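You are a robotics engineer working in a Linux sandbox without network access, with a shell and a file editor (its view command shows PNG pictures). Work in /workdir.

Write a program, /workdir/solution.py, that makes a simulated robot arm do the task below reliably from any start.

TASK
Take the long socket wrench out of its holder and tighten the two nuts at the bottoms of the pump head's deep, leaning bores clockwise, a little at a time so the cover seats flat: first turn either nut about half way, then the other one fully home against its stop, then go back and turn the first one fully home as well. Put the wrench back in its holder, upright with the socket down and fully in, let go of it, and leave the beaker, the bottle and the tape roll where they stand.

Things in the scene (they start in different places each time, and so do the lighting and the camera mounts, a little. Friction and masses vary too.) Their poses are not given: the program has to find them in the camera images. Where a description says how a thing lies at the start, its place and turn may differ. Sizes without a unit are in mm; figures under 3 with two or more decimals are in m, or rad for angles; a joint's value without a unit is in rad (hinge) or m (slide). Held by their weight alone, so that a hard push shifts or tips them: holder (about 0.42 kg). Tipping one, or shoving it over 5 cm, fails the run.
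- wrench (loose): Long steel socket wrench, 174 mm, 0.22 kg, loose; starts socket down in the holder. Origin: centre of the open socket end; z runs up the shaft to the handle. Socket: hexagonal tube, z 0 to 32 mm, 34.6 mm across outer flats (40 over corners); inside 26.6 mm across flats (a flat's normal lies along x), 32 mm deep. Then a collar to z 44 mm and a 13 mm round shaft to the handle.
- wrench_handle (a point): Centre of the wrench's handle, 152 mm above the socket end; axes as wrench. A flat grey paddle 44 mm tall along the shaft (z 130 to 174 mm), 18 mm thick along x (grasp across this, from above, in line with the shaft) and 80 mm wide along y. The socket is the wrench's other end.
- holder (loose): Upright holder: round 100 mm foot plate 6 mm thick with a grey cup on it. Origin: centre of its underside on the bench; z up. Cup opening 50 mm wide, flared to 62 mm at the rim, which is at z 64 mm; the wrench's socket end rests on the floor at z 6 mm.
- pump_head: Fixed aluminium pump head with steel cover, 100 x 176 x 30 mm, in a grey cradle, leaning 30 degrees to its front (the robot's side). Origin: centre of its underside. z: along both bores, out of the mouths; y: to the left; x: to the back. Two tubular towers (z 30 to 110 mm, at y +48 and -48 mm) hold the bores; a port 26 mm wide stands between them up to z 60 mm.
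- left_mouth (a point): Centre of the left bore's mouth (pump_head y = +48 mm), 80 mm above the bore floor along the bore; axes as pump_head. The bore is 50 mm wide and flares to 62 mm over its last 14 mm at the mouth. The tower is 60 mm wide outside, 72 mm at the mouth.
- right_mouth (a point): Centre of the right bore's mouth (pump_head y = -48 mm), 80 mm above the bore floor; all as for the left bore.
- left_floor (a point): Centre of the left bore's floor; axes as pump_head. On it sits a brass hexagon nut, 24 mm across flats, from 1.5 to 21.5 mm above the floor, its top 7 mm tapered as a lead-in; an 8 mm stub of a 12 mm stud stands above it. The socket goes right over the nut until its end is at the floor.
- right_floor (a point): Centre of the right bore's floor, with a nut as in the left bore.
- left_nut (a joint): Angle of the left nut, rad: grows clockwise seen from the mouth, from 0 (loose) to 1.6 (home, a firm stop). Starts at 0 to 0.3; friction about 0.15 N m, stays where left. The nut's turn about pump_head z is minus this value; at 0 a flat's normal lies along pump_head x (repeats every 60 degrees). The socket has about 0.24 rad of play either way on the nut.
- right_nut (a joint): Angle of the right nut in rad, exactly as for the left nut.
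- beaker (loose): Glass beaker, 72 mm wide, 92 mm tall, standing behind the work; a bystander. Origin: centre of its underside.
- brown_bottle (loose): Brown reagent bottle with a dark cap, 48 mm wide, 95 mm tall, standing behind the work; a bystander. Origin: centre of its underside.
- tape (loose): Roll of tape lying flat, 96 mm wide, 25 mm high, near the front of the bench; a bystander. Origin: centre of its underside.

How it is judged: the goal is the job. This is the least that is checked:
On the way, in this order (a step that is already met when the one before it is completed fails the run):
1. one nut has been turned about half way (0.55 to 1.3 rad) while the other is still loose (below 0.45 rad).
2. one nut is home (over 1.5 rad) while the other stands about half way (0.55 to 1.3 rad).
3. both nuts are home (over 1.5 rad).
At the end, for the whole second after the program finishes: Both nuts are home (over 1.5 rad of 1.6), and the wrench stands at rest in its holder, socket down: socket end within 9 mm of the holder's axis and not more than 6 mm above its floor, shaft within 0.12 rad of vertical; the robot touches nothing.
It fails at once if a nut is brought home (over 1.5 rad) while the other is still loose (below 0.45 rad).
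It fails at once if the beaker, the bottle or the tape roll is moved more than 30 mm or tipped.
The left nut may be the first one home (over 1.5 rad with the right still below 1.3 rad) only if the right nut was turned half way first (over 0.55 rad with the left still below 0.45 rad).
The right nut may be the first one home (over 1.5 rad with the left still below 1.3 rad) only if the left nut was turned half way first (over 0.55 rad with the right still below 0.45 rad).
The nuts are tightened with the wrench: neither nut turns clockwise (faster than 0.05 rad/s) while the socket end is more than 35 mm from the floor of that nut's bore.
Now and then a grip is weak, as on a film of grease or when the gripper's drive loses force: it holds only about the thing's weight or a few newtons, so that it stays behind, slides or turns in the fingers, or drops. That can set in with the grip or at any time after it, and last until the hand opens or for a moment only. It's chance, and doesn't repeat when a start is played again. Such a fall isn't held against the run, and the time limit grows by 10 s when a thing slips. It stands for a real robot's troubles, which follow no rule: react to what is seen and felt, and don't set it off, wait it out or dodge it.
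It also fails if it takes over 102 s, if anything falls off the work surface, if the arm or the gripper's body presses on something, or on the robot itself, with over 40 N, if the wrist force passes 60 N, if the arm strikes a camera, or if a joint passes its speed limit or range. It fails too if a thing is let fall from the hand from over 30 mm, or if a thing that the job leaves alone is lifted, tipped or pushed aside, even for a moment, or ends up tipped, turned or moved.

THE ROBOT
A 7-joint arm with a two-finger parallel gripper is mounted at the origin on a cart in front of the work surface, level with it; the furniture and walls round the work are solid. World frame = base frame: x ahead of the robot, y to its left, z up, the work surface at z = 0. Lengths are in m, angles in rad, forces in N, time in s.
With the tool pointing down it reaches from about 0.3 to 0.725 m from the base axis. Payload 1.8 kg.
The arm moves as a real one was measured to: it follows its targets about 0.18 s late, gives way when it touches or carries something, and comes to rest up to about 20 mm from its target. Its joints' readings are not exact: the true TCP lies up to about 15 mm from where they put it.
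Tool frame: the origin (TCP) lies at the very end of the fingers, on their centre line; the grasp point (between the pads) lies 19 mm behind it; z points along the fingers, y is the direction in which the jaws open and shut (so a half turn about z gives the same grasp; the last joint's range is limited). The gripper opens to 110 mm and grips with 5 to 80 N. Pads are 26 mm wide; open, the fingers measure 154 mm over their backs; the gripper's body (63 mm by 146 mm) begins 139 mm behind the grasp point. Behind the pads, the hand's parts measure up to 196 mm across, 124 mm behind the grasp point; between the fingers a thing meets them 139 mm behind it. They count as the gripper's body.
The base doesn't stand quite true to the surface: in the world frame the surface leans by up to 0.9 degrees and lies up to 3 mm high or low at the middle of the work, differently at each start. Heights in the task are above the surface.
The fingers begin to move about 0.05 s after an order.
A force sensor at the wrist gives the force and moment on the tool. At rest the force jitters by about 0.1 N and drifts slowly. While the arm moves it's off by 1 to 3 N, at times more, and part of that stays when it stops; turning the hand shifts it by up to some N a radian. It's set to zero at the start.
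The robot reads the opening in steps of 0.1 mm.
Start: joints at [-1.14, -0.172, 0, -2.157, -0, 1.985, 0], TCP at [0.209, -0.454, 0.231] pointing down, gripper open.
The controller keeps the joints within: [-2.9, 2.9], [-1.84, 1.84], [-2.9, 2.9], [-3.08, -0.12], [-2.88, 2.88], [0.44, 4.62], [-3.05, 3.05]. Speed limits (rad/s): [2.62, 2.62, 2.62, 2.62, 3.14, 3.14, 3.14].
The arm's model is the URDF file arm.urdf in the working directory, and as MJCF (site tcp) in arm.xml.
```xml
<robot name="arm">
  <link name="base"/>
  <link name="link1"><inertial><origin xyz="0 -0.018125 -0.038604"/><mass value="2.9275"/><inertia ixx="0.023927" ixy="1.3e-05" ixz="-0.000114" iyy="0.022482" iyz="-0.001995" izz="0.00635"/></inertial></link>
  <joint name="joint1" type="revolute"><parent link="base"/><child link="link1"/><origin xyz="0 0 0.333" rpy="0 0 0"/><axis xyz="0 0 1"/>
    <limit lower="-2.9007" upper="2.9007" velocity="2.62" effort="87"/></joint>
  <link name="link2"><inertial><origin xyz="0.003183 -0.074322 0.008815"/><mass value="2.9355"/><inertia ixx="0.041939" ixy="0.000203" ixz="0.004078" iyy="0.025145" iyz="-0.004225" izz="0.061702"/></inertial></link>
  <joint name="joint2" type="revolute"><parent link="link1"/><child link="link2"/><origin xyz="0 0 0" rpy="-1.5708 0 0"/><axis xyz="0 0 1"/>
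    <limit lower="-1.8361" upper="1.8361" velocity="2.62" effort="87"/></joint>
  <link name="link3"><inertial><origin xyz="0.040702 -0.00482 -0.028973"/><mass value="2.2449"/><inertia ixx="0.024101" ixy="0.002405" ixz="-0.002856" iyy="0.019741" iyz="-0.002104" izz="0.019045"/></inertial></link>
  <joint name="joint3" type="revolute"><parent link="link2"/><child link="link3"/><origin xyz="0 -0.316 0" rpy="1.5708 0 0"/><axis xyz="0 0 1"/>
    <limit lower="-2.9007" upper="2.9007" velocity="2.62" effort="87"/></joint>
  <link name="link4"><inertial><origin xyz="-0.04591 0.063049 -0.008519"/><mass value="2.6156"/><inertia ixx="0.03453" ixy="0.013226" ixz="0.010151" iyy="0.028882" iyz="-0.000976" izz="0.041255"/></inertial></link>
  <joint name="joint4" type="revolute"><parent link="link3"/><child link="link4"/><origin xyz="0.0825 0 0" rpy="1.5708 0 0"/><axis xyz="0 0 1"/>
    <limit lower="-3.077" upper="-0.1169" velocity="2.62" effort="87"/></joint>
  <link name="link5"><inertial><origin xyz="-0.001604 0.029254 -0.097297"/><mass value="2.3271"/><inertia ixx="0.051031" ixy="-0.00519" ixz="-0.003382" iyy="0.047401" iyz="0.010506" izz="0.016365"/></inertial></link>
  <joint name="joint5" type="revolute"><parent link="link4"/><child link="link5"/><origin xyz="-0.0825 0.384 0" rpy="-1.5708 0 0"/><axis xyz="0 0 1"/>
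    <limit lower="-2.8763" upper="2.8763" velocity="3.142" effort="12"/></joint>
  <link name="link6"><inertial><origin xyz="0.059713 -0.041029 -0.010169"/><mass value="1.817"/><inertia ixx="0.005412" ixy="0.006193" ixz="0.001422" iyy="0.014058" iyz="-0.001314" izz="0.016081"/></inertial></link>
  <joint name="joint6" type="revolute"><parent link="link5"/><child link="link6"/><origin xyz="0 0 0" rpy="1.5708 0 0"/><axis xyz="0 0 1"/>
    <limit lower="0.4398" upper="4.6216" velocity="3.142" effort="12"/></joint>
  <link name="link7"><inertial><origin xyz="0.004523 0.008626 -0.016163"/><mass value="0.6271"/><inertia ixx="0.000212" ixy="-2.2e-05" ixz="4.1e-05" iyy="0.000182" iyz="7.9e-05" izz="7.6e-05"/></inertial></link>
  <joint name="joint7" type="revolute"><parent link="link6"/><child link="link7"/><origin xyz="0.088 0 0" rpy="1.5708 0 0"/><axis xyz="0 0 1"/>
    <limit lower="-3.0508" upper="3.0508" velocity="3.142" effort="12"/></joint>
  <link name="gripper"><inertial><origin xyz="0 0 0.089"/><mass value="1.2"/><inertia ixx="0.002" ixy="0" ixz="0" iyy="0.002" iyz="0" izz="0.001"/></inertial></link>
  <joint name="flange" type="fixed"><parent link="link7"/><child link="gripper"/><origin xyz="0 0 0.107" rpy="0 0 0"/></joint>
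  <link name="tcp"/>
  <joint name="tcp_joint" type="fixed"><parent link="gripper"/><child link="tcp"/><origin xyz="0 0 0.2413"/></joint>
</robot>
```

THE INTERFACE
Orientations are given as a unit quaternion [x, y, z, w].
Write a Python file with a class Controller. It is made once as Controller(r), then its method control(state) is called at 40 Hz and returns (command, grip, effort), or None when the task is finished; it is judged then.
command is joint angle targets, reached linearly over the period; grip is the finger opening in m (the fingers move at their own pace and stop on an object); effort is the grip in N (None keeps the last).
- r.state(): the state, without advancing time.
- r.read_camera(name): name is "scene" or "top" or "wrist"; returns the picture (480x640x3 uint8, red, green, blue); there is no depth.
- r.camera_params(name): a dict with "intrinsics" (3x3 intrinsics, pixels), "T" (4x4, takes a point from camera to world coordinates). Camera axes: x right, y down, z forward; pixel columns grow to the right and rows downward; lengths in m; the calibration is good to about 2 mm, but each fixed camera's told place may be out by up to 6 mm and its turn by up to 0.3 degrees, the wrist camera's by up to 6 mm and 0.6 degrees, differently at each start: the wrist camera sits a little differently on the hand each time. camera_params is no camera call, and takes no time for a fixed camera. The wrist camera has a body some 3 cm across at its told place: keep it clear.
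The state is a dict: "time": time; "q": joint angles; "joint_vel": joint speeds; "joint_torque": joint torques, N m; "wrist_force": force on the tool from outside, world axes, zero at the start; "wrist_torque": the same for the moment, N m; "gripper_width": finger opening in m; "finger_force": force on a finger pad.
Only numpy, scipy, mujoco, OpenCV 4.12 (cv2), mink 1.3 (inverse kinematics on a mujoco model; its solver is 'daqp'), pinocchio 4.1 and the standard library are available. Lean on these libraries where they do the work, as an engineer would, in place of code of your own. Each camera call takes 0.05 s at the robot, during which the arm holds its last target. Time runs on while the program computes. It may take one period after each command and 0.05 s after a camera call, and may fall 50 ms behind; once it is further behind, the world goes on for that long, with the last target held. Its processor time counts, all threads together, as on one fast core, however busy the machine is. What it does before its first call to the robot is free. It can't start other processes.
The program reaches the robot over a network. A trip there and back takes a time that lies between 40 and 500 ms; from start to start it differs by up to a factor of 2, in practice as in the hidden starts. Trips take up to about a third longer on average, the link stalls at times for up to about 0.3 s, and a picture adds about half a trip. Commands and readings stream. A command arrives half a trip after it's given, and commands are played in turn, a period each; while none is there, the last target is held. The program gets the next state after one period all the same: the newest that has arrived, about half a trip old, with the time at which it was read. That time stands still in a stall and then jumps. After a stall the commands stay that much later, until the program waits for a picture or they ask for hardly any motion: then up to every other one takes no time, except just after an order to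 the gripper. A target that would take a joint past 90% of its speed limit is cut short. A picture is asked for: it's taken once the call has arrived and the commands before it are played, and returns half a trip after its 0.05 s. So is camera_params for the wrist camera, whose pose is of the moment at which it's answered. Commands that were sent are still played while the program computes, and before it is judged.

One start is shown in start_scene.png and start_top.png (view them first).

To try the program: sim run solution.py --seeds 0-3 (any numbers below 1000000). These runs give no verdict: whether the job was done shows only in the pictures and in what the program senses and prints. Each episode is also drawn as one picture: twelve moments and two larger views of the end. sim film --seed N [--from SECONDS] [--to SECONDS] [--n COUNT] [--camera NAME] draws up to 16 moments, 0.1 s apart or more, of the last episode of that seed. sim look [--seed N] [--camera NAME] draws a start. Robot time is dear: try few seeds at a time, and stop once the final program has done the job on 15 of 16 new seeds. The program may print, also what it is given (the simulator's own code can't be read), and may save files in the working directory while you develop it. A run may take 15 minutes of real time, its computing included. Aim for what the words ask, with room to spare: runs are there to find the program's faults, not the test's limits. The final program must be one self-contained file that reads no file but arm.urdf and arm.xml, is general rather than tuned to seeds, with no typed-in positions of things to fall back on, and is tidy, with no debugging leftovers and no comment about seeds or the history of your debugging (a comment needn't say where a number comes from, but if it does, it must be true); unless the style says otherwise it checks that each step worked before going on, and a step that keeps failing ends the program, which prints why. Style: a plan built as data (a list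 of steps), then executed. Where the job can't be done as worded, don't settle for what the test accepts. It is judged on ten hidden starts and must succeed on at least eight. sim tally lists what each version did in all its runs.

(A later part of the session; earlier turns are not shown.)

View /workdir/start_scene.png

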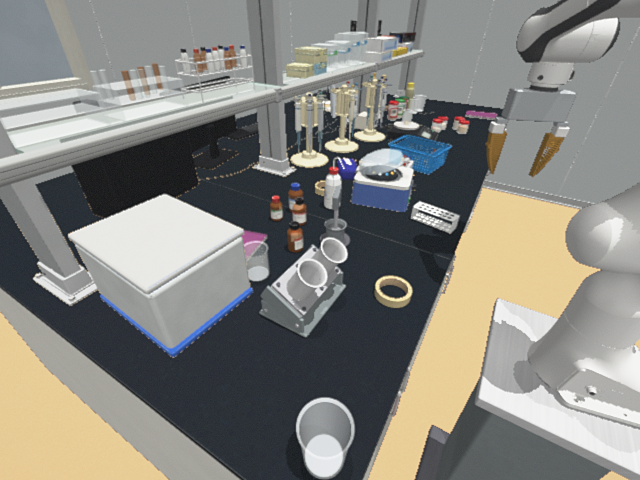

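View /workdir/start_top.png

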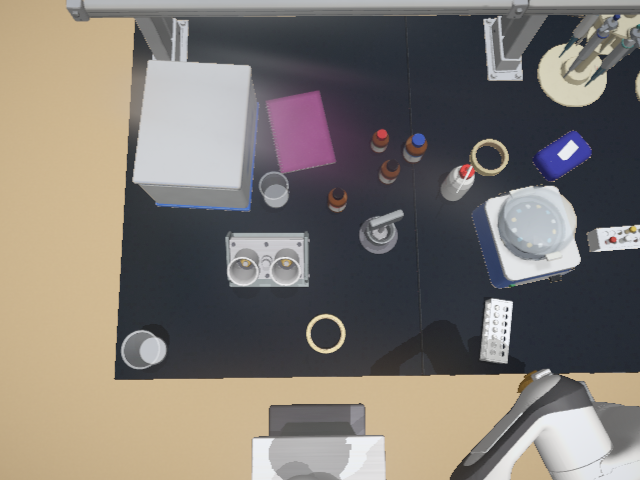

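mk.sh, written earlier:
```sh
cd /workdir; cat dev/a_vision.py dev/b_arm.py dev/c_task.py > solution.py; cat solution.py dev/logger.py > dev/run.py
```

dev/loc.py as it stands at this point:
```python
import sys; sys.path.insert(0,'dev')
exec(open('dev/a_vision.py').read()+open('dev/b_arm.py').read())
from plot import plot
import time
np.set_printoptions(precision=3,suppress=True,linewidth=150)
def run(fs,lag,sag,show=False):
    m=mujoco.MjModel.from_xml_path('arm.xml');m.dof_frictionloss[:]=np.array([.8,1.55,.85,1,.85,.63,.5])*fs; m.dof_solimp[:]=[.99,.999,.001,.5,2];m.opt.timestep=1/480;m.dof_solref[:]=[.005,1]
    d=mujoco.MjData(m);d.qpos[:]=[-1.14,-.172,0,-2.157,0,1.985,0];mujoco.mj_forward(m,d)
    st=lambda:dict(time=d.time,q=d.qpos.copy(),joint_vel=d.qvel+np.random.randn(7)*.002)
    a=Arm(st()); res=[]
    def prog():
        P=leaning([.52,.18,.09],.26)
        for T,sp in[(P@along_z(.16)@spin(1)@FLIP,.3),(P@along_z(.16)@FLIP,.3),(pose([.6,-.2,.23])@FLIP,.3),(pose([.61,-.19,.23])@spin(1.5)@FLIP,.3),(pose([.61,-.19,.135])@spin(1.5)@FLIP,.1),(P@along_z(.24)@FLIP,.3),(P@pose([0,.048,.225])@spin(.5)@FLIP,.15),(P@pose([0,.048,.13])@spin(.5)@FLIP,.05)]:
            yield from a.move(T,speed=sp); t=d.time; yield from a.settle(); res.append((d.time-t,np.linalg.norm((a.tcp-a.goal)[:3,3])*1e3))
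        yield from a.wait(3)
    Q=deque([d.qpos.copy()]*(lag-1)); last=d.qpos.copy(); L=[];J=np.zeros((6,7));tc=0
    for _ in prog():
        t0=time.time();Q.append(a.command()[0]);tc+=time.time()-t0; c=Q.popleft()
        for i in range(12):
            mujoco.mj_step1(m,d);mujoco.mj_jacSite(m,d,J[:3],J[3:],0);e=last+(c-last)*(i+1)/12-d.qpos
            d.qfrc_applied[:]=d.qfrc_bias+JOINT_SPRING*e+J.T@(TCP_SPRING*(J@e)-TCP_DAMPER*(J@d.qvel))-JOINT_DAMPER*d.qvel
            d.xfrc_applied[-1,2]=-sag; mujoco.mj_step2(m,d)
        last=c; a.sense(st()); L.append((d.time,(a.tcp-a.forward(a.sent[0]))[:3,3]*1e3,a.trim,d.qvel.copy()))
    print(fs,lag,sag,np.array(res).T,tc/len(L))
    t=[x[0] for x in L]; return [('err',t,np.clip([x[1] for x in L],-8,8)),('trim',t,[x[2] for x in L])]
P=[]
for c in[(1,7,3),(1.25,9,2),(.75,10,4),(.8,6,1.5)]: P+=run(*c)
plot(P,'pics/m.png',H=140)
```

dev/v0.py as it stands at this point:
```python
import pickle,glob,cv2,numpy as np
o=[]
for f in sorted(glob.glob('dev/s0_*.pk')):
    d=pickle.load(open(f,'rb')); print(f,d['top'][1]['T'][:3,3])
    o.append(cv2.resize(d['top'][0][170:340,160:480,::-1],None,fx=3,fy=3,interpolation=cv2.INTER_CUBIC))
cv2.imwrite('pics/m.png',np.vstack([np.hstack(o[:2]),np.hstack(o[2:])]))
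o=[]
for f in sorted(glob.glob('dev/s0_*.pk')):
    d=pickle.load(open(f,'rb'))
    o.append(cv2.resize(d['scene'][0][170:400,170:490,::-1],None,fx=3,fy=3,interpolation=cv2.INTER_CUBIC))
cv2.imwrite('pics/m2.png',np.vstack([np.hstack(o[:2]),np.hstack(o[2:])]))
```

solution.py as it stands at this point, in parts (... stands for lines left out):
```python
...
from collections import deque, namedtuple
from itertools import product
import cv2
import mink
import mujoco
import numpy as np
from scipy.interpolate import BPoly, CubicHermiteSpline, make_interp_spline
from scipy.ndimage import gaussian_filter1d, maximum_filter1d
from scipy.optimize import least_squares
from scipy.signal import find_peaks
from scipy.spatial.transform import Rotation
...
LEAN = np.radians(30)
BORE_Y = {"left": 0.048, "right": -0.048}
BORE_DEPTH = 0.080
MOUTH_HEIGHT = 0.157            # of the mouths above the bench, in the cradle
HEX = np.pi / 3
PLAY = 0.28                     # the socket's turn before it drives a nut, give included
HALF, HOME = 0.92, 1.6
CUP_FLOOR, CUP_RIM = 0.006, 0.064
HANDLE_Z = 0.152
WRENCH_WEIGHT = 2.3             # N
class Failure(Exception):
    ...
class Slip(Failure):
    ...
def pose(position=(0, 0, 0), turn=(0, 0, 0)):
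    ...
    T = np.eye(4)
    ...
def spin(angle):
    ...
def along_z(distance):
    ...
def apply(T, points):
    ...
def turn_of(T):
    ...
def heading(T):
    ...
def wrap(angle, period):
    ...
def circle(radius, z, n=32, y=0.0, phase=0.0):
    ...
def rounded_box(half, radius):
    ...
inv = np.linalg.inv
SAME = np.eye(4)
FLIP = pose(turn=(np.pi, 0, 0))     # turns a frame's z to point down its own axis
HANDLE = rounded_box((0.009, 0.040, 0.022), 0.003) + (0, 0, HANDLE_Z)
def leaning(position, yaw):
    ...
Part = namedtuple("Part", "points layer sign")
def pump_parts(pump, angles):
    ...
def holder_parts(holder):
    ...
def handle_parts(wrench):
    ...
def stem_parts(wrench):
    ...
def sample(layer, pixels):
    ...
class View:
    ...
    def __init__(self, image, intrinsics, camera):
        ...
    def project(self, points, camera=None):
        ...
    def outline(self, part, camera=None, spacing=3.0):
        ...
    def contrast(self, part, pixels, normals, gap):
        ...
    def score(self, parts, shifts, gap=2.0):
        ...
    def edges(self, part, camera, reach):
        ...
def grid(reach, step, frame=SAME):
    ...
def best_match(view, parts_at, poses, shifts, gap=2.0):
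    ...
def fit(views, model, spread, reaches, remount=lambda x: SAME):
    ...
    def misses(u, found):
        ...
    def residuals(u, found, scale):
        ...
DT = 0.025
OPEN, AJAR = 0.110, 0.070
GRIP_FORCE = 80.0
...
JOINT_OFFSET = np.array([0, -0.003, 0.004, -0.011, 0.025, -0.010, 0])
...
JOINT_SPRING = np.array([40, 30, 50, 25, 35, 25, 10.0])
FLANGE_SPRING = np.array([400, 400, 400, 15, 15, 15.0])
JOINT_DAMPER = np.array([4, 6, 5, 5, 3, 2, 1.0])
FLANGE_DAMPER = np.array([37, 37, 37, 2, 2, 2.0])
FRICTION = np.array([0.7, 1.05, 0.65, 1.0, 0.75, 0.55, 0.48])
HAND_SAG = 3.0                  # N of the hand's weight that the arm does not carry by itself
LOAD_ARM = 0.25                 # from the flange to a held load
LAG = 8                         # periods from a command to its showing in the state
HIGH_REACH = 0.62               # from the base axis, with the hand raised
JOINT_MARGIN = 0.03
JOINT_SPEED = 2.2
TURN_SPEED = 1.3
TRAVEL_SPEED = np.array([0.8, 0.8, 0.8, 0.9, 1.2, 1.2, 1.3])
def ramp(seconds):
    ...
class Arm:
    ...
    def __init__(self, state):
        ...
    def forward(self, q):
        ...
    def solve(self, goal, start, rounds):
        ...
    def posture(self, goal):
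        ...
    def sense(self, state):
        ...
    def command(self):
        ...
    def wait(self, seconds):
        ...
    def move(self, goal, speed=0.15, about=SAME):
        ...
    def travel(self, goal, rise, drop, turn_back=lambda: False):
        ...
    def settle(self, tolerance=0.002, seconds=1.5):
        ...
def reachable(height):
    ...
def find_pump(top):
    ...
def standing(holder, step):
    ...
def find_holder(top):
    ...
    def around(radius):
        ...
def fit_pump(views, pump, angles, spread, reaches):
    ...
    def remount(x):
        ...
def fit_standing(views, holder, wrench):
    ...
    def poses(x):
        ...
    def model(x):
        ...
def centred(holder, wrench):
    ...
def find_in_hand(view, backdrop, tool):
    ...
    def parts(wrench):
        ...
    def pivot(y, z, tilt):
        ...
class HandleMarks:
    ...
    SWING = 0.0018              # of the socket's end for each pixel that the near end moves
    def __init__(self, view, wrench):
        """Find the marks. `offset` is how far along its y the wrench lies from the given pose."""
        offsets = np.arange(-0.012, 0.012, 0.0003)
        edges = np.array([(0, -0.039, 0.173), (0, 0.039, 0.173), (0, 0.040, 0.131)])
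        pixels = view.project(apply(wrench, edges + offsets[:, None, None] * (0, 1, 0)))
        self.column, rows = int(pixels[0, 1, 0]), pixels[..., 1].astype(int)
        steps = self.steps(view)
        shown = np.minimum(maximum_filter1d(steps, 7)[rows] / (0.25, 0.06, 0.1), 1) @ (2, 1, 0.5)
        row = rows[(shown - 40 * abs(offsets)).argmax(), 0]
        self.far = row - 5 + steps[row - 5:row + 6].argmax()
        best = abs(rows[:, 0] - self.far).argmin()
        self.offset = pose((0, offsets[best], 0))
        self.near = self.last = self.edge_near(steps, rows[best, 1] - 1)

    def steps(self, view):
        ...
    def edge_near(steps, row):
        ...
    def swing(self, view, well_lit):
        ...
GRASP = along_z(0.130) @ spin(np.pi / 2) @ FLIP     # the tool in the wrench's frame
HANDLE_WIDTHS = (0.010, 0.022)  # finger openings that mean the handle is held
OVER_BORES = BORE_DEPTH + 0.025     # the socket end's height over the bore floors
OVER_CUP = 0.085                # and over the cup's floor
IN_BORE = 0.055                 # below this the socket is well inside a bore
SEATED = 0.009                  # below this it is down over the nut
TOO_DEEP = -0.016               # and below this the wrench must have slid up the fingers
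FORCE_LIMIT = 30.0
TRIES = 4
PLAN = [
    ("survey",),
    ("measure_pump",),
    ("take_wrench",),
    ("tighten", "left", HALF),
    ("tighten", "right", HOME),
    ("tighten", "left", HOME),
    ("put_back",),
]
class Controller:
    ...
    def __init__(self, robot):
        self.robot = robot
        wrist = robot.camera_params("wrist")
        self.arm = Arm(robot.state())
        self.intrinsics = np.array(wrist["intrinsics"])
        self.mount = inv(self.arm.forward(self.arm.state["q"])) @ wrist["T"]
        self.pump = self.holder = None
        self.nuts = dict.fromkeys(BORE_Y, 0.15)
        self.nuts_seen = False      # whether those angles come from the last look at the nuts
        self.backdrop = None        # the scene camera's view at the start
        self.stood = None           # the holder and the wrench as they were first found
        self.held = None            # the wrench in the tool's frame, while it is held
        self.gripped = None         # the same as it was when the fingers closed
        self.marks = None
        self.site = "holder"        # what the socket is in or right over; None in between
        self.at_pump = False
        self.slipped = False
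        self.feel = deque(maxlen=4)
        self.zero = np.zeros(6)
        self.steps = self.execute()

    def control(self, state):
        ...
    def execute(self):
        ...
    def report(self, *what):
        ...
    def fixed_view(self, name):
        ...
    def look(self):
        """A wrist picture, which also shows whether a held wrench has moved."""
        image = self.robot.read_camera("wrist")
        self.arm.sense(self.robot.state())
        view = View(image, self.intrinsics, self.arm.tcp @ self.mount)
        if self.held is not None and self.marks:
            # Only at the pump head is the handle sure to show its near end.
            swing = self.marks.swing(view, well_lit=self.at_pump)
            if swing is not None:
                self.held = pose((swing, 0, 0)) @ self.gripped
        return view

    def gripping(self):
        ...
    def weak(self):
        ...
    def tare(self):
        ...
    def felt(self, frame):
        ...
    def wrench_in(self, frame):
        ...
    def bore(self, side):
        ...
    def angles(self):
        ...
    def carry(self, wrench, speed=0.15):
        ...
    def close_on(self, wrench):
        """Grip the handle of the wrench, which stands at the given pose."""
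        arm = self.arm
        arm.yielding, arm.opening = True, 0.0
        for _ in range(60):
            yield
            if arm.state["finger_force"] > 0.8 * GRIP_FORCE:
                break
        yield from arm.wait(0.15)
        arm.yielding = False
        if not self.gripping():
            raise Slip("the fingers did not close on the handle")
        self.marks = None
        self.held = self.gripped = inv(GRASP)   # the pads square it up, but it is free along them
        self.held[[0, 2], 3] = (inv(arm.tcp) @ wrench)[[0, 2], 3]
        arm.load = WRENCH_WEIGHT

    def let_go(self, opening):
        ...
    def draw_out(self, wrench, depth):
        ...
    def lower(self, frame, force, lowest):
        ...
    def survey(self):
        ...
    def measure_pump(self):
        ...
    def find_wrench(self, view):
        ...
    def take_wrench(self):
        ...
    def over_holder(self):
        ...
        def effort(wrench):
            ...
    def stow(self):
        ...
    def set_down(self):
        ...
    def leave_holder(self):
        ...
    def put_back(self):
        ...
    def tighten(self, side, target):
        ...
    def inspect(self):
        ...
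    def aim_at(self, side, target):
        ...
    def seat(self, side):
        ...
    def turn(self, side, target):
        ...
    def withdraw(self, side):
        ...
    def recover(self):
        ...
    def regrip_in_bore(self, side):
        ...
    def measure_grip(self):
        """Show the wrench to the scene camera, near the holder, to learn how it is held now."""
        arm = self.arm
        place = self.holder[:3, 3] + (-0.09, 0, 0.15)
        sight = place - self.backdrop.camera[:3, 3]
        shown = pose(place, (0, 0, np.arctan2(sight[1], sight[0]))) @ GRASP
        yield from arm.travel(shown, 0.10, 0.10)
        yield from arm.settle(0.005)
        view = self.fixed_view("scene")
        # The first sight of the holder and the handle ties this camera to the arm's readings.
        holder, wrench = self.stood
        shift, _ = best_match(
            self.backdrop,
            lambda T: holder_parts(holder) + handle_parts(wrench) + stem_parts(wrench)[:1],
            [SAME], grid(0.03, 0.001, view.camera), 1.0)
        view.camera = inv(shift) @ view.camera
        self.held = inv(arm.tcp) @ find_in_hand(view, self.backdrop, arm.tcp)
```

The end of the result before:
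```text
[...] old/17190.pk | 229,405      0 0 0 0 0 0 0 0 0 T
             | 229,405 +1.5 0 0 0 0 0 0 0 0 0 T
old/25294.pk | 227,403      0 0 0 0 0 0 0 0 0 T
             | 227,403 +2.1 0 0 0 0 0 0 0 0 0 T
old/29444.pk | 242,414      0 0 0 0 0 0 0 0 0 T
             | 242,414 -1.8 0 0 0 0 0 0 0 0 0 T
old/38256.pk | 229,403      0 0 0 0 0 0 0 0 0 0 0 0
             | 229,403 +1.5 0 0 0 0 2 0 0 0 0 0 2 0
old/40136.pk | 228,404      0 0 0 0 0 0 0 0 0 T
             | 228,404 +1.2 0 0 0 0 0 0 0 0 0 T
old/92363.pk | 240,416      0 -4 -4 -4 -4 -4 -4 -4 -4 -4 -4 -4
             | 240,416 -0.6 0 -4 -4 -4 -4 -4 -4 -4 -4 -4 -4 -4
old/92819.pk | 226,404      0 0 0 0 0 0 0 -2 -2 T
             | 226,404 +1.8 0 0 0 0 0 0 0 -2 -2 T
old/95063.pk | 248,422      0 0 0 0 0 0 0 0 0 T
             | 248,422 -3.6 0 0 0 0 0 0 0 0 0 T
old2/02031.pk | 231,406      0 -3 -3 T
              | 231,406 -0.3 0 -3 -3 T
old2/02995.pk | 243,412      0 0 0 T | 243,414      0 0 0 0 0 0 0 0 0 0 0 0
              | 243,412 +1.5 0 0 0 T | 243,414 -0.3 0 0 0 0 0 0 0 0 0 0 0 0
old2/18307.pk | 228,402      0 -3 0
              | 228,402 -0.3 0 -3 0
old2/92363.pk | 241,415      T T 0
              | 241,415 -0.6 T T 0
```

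```bash
cd /workdir && python - <<'E'
parts=['dev/a_vision.py','dev/b_arm.py','dev/c_task.py']
def rep(a,b):
    fs=[f for f in parts if a in open(f).read()]; assert len(fs)==1,(a,fs)
    s=open(fs[0]).read(); assert s.count(a)==1; open(fs[0],'w').write(s.replace(a,b))
rep('''        self.marks = None
        self.site = "holder"  ''','''        self.marks = None
        self.edge_shows = True      # whether the handle's near end shows at the pump head
        self.site = "holder"  ''')
rep('''            # Only at the pump head is the handle sure to show its near end.
            swing = self.marks.swing(view, well_lit=self.at_pump)
''','''            swing = self.marks.swing(view, well_lit=self.at_pump and self.edge_shows)
''')
rep('''        self.held = inv(arm.tcp) @ find_in_hand(view, self.backdrop, arm.tcp)
''','''        self.held = inv(arm.tcp) @ find_in_hand(view, self.backdrop, arm.tcp)
        # A wrench that proves to be square may only have had its edge hidden by the light.
        self.edge_shows = np.linalg.norm(turn_of(self.held @ GRASP)) > 0.04
''')
rep('''        shown = np.minimum(''','''        # Each edge counts up to the contrast it can be expected to have, the far one most.
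        shown = np.minimum(''')
E
sh dev/mk.sh; awk 'length>100' solution.py; diff dev/solution_v11.py solution.py; sim run solution.py --seeds 111
```

```text
15c15
< from scipy.ndimage import gaussian_filter1d
---
> from scipy.ndimage import gaussian_filter1d, maximum_filter1d
519,520c519,523
<         ends = view.project(apply(wrench, np.array([(0, 0.039, 0.173), (0, -0.039, 0.173)])))
<         self.column, near, far = int(ends[0, 0]), int(ends[0, 1]), int(ends[1, 1])
---
>         """Find the marks. `offset` is how far along its y the wrench lies from the given pose."""
>         offsets = np.arange(-0.012, 0.012, 0.0003)
>         edges = np.array([(0, -0.039, 0.173), (0, 0.039, 0.173), (0, 0.040, 0.131)])
>         pixels = view.project(apply(wrench, edges + offsets[:, None, None] * (0, 1, 0)))
>         self.column, rows = int(pixels[0, 1, 0]), pixels[..., 1].astype(int)
522,523c525,531
<         self.far = far - 11 + steps[far - 11:far + 12].argmax()
<         self.near = self.last = self.edge_near(steps, near + self.far - far - 1)
---
>         # Each edge counts up to the contrast it can be expected to have, the far one most.
>         shown = np.minimum(maximum_filter1d(steps, 7)[rows] / (0.25, 0.06, 0.1), 1) @ (2, 1, 0.5)
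>         row = rows[(shown - 40 * abs(offsets)).argmax(), 0]
>         self.far = row - 5 + steps[row - 5:row + 6].argmax()
>         best = abs(rows[:, 0] - self.far).argmin()
>         self.offset = pose((0, offsets[best], 0))
>         self.near = self.last = self.edge_near(steps, rows[best, 1] - 1)
533c541
<         peaks = find_peaks(gaussian_filter1d(steps, 1.0), height=0.05)[0]
---
>         peaks = find_peaks(gaussian_filter1d(steps, 1.0), prominence=0.015)[0]
591a600
>         self.edge_shows = True      # whether the handle's near end shows at the pump head
646,647c655
<             # Only at the pump head is the handle sure to show its near end.
<             swing = self.marks.swing(view, well_lit=self.at_pump)
---
>             swing = self.marks.swing(view, well_lit=self.at_pump and self.edge_shows)
796c804,805
<         yield from self.draw_out(wrench @ along_z(OVER_CUP), 0)
---
>         self.held = self.gripped = self.held @ self.marks.offset
>         yield from self.draw_out(wrench @ self.marks.offset @ along_z(OVER_CUP), 0)
1038a1048,1049
>         # A wrench that proves to be square may only have had its edge hidden by the light.
>         self.edge_shows = np.linalg.norm(turn_of(self.held @ GRASP)) > 0.04
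seed 111: ran (82.62 s, 0.99 s of it while the program computed)
  peaks (forces smoothed over 0.04 s; joint_speed as a share of its limit): {'wrist_N': 10.04, 'joint_speed': 0.61}
  printed:
     24.6 s: tighten left 0.92 failed: the grip is weak
     25.5 s: tighten left 0.92 failed: the socket has missed the cup
     52.0 s: the left nut stands at 0.89 rad
     63.1 s: the right nut stands at 1.61 rad
     73.4 s: the left nut stands at 1.59 rad
     81.2 s: done: both nuts are home and the wrench is back in its holder
seed 111 drawn, picture: /workdir/pics/film_69_111.png
1 run
```

```bash
cd /workdir && sim film --seed 111 --from 14 --to 37 --n 16 --camera scene; sim film --seed 111 --from 14 --to 27 --n 16 --camera wrist
```

```text
picture: /workdir/pics/part_2_111.png
picture: /workdir/pics/part_3_111.png
```

View /workdir/pics/part_2_111.png

View /workdir/pics/part_3_111.png

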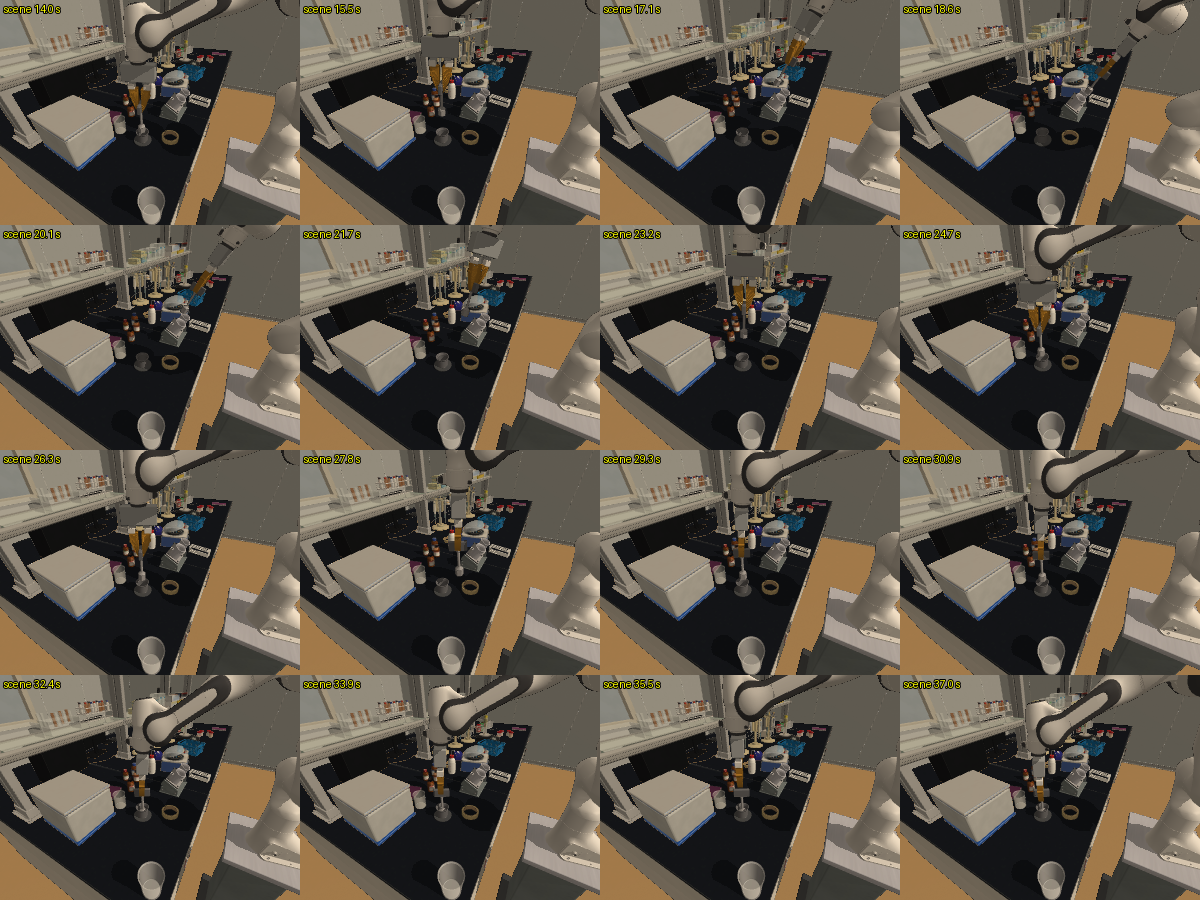

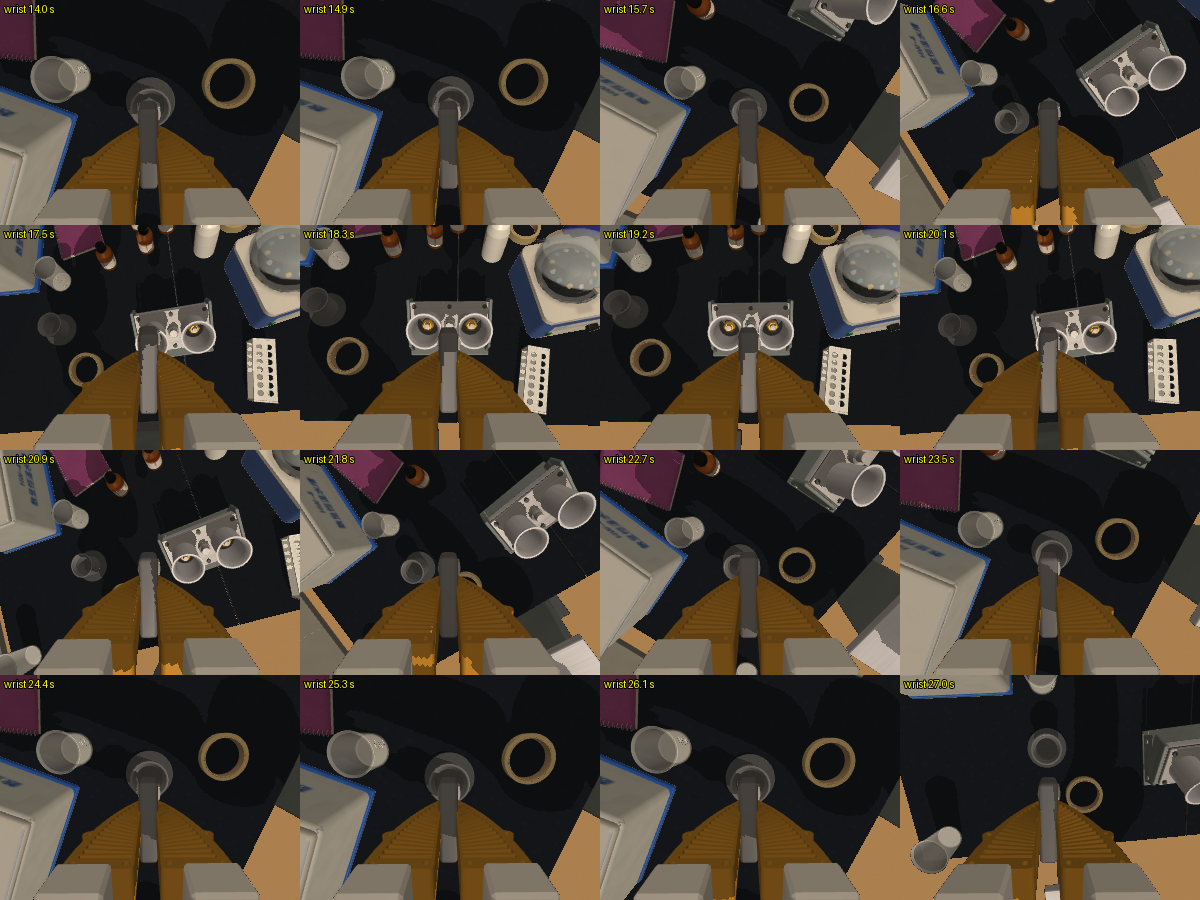

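```bash
cd /workdir && sim run solution.py --seeds 112-115
```

```text
seed 112: ran (60.82 s, 0.76 s of it while the program computed)
  peaks (forces smoothed over 0.04 s; joint_speed as a share of its limit): {'wrist_N': 10.49, 'joint_speed': 0.61}
  printed:
     28.5 s: the left nut stands at 0.90 rad
     40.1 s: the right nut stands at 1.61 rad
     51.0 s: the left nut stands at 1.60 rad
     59.4 s: done: both nuts are home and the wrench is back in its holder
seed 113: ran (63.06 s, 0.75 s of it while the program computed)
  peaks (forces smoothed over 0.04 s; joint_speed as a share of its limit): {'wrist_N': 10.56, 'joint_speed': 0.61}
  printed:
     30.2 s: the left nut stands at 0.90 rad
     41.7 s: the right nut stands at 1.61 rad
     52.5 s: the left nut stands at 1.60 rad
     61.6 s: done: both nuts are home and the wrench is back in its holder
seed 114: ran (57.28 s, 0.66 s of it while the program computed)
  peaks (forces smoothed over 0.04 s; joint_speed as a share of its limit): {'wrist_N': 9.43, 'joint_speed': 0.6}
  printed:
     26.2 s: the left nut stands at 0.89 rad
     37.5 s: the right nut stands at 1.60 rad
     48.0 s: the left nut stands at 1.61 rad
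     55.9 s: done: both nuts are home and the wrench is back in its holder
seed 115: ran (59.68 s, 0.72 s of it while the program computed)
  peaks (forces smoothed over 0.04 s; joint_speed as a share of its limit): {'wrist_N': 11.2, 'joint_speed': 0.6}
  printed:
     28.4 s: the left nut stands at 0.91 rad
     39.8 s: the right nut stands at 1.61 rad
     50.2 s: the left nut stands at 1.60 rad
     58.3 s: done: both nuts are home and the wrench is back in its holder
seed 112 drawn, picture: /workdir/pics/film_73_112.png
seed 113 drawn, picture: /workdir/pics/film_73_113.png
seed 114 drawn, picture: /workdir/pics/film_73_114.png
seed 115 drawn, picture: /workdir/pics/film_73_115.png
4 run
```

```bash
cd /workdir && sim run solution.py --seeds 116-119
```

```text
seed 116: ran (58.5 s, 0.8 s of it while the program computed)
  peaks (forces smoothed over 0.04 s; joint_speed as a share of its limit): {'wrist_N': 10.17, 'joint_speed': 0.6}
  printed:
     27.0 s: the left nut stands at 0.91 rad
     38.3 s: the right nut stands at 1.59 rad
     48.6 s: the left nut stands at 1.61 rad
     57.1 s: done: both nuts are home and the wrench is back in its holder
seed 117: ran (60.23 s, 0.55 s of it while the program computed)
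  peaks (forces smoothed over 0.04 s; joint_speed as a share of its limit): {'wrist_N': 9.1, 'joint_speed': 0.61}
  printed:
     28.4 s: the left nut stands at 0.90 rad
     39.8 s: the right nut stands at 1.60 rad
     50.5 s: the left nut stands at 1.59 rad
     58.8 s: done: both nuts are home and the wrench is back in its holder
seed 118: ran (60.79 s, 0.71 s of it while the program computed)
  peaks (forces smoothed over 0.04 s; joint_speed as a share of its limit): {'wrist_N': 10.9, 'joint_speed': 0.6}
  printed:
     28.9 s: the left nut stands at 0.89 rad
     39.9 s: the right nut stands at 1.60 rad
     50.3 s: the left nut stands at 1.60 rad
     59.4 s: done: both nuts are home and the wrench is back in its holder
seed 119: ran (62.96 s, 0.62 s of it while the program computed)
  peaks (forces smoothed over 0.04 s; joint_speed as a share of its limit): {'wrist_N': 10.93, 'joint_speed': 0.6}
  printed:
     30.3 s: the left nut stands at 0.91 rad
     41.8 s: the right nut stands at 1.61 rad
     52.7 s: the left nut stands at 1.59 rad
     61.5 s: done: both nuts are home and the wrench is back in its holder
seed 116 drawn, picture: /workdir/pics/film_77_116.png
seed 117 drawn, picture: /workdir/pics/film_77_117.png
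seed 118 drawn, picture: /workdir/pics/film_77_118.png
seed 119 drawn, picture: /workdir/pics/film_77_119.png
4 run
```

```bash
cd /workdir && sim run solution.py --seeds 120-123
```

```text
seed 120: ran (68.95 s, 0.78 s of it while the program computed)
  peaks (forces smoothed over 0.04 s; joint_speed as a share of its limit): {'wrist_N': 10.61, 'joint_speed': 0.61}
  printed:
     14.4 s: take_wrench failed: the grip is weak
     36.4 s: the left nut stands at 0.90 rad
     47.9 s: the right nut stands at 1.61 rad
     58.3 s: the left nut stands at 1.63 rad
     67.5 s: done: both nuts are home and the wrench is back in its holder
seed 121: ran (59.08 s, 0.79 s of it while the program computed)
  peaks (forces smoothed over 0.04 s; joint_speed as a share of its limit): {'wrist_N': 11.45, 'joint_speed': 0.62}
  printed:
     28.5 s: the left nut stands at 0.91 rad
     38.9 s: the right nut stands at 1.59 rad
     49.3 s: the left nut stands at 1.61 rad
     57.7 s: done: both nuts are home and the wrench is back in its holder
seed 122: ran (61.18 s, 0.79 s of it while the program computed)
  peaks (forces smoothed over 0.04 s; joint_speed as a share of its limit): {'wrist_N': 10.77, 'joint_speed': 0.61}
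  printed:
     28.9 s: the left nut stands at 0.91 rad
     40.2 s: the right nut stands at 1.61 rad
     51.3 s: the left nut stands at 1.61 rad
     59.8 s: done: both nuts are home and the wrench is back in its holder
seed 123: ran (62.08 s, 0.67 s of it while the program computed)
  peaks (forces smoothed over 0.04 s; joint_speed as a share of its limit): {'wrist_N': 10.93, 'joint_speed': 0.6}
  printed:
     29.3 s: the left nut stands at 0.90 rad
     41.3 s: the right nut stands at 1.62 rad
     52.2 s: the left nut stands at 1.62 rad
     60.6 s: done: both nuts are home and the wrench is back in its holder
seed 120 drawn, picture: /workdir/pics/film_81_120.png
seed 121 drawn, picture: /workdir/pics/film_81_121.png
seed 122 drawn, picture: /workdir/pics/film_81_122.png
seed 123 drawn, picture: /workdir/pics/film_81_123.png
4 run
```

```bash
cd /workdir && sim run solution.py --seeds 124-127; sim tally | tail -4; python - <<'E'
import cv2,glob,numpy as np
I=[]
for s in range(112,128):
    f=sorted(glob.glob(f'pics/film_*_{s}.png'))[-1]; im=cv2.imread(f)
    t=np.hstack([im[450:675,0:300][40:200,60:240],im[450:675,900:1200][40:200,60:240]]); t=cv2.resize(t,(450,200))
    first=cv2.resize(im[0:225,0:300][60:190,80:230],(230,200)); last=cv2.resize(im[450:675,900:1200][60:190,80:230],(230,200))
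    w=cv2.resize(im[775:1025,200:400],(160,200))
    t=np.hstack([first,last,w]); cv2.putText(t,str(s),(5,20),0,.7,(0,255,0),2); I.append(t)
I+=[I[0]*0]*2
cv2.imwrite('pics/m2.png',np.vstack([np.hstack(I[i:i+3]) for i in range(0,18,3)]))
E
```

View /workdir/pics/m2.png

```text
seed 124: ran (67.79 s, 0.68 s of it while the program computed)
  peaks (forces smoothed over 0.04 s; joint_speed as a share of its limit): {'wrist_N': 12.16, 'joint_speed': 0.61}
  printed:
     13.8 s: take_wrench failed: the grip is weak
     35.3 s: the left nut stands at 0.90 rad
     46.8 s: the right nut stands at 1.60 rad
     57.6 s: the left nut stands at 1.58 rad
     66.4 s: done: both nuts are home and the wrench is back in its holder
seed 125: ran (58.58 s, 0.79 s of it while the program computed)
  peaks (forces smoothed over 0.04 s; joint_speed as a share of its limit): {'wrist_N': 8.66, 'joint_speed': 0.62}
  printed:
     27.6 s: the left nut stands at 0.90 rad
     38.5 s: the right nut stands at 1.59 rad
     48.9 s: the left nut stands at 1.61 rad
     57.2 s: done: both nuts are home and the wrench is back in its holder
seed 126: ran (56.79 s, 0.67 s of it while the program computed)
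  peaks (forces smoothed over 0.04 s; joint_speed as a share of its limit): {'wrist_N': 12.13, 'joint_speed': 0.6}
  printed:
     26.8 s: the left nut stands at 0.90 rad
     37.7 s: the right nut stands at 1.61 rad
     47.8 s: the left nut stands at 1.59 rad
     55.4 s: done: both nuts are home and the wrench is back in its holder
seed 127: ran (62.06 s, 0.8 s of it while the program computed)
  peaks (forces smoothed over 0.04 s; joint_speed as a share of its limit): {'wrist_N': 9.68, 'joint_speed': 0.61}
  printed:
     29.5 s: the left nut stands at 0.90 rad
     40.8 s: the right nut stands at 1.59 rad
     51.7 s: the left nut stands at 1.61 rad
     60.6 s: done: both nuts are home and the wrench is back in its holder
seed 124 drawn, picture: /workdir/pics/film_85_124.png
seed 125 drawn, picture: /workdir/pics/film_85_125.png
seed 126 drawn, picture: /workdir/pics/film_85_126.png
seed 127 drawn, picture: /workdir/pics/film_85_127.png
4 run
version 10, dev/inj.py: 4 runs, on seeds 18-21; peak wrist force 16 N, highest fall 172 mm
version 11, solution.py: 12 runs, on seeds 100-111; peak wrist force 12 N, highest fall 0 mm
version 12, dev/run.py: 2 runs, on seeds 105,111; peak wrist force 10 N, highest fall 0 mm
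version 13, solution.py as it stands: 17 runs, on seeds 111-127; peak wrist force 12 N, highest fall 0 mm
```

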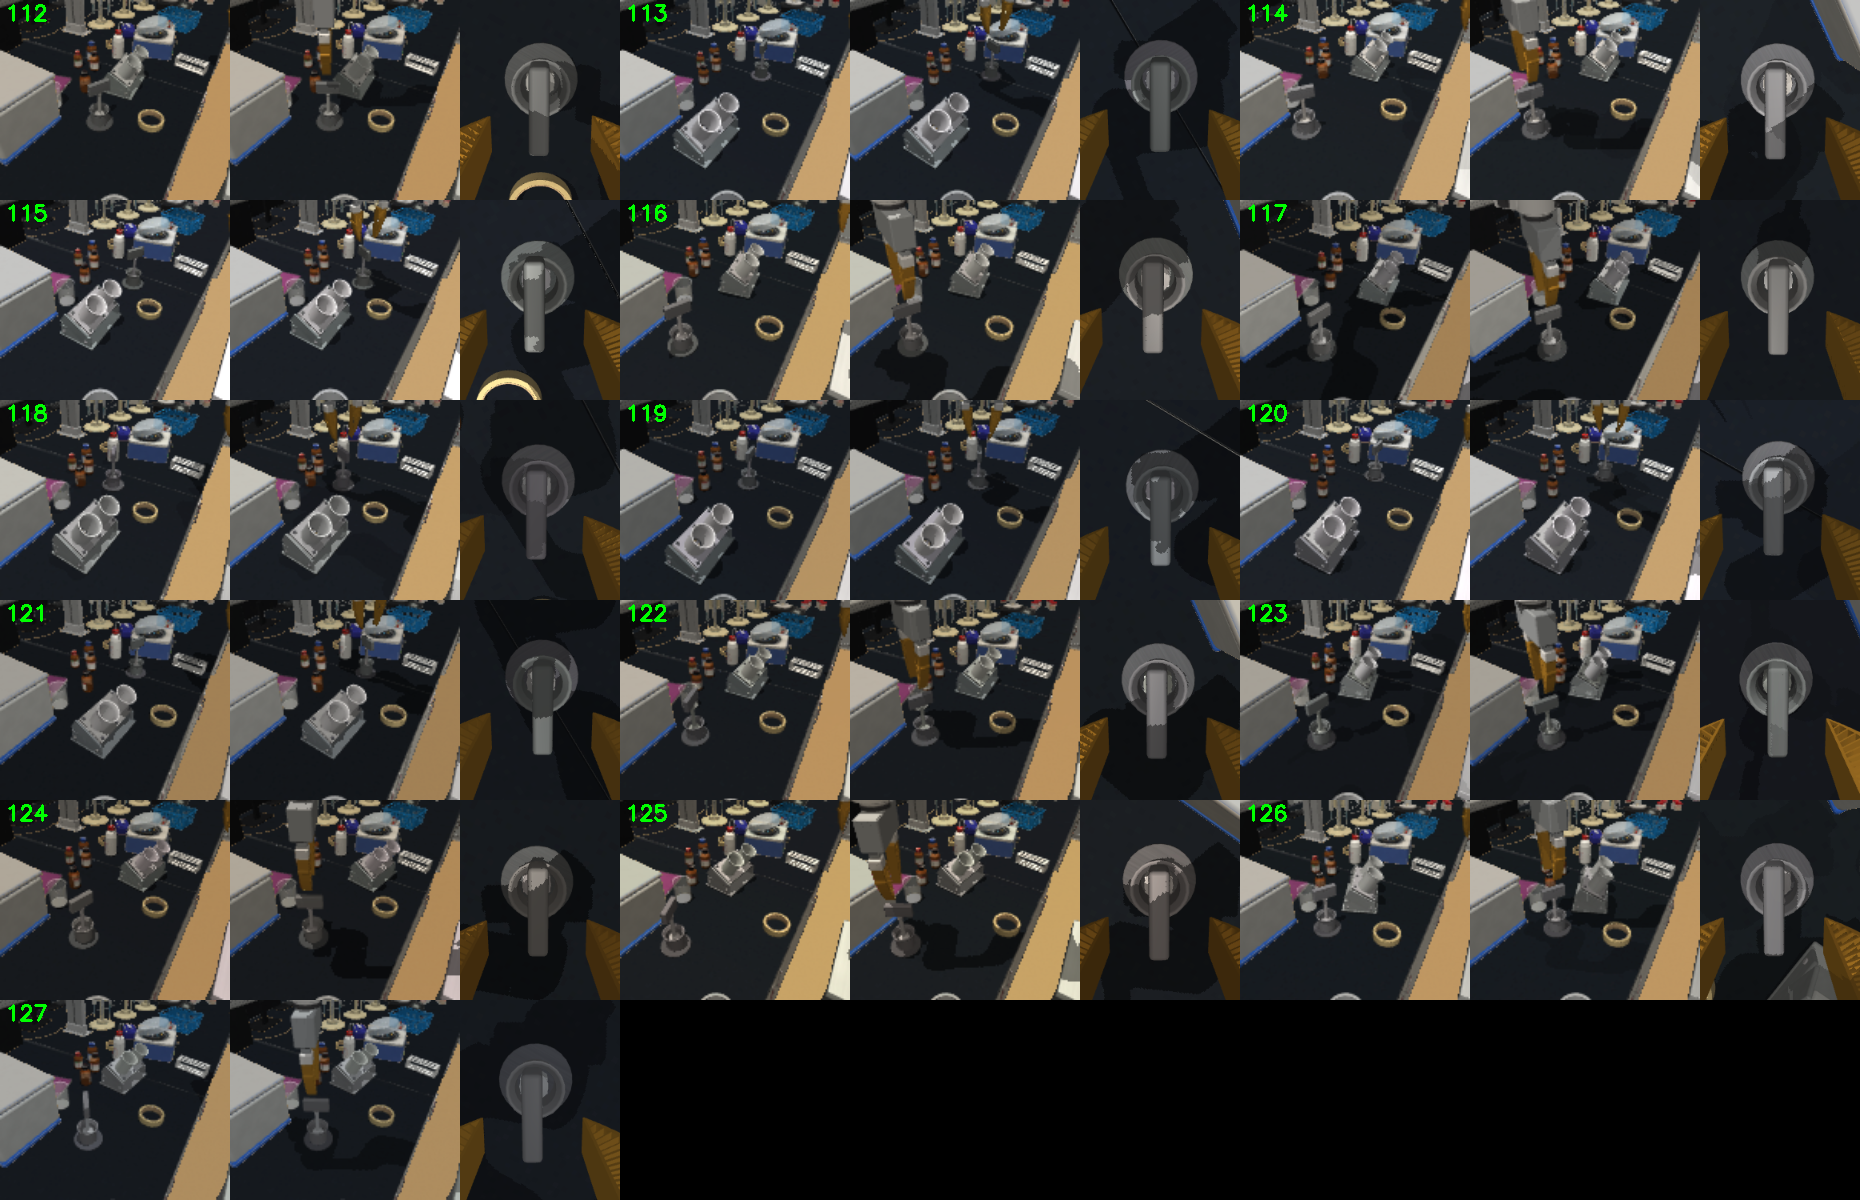

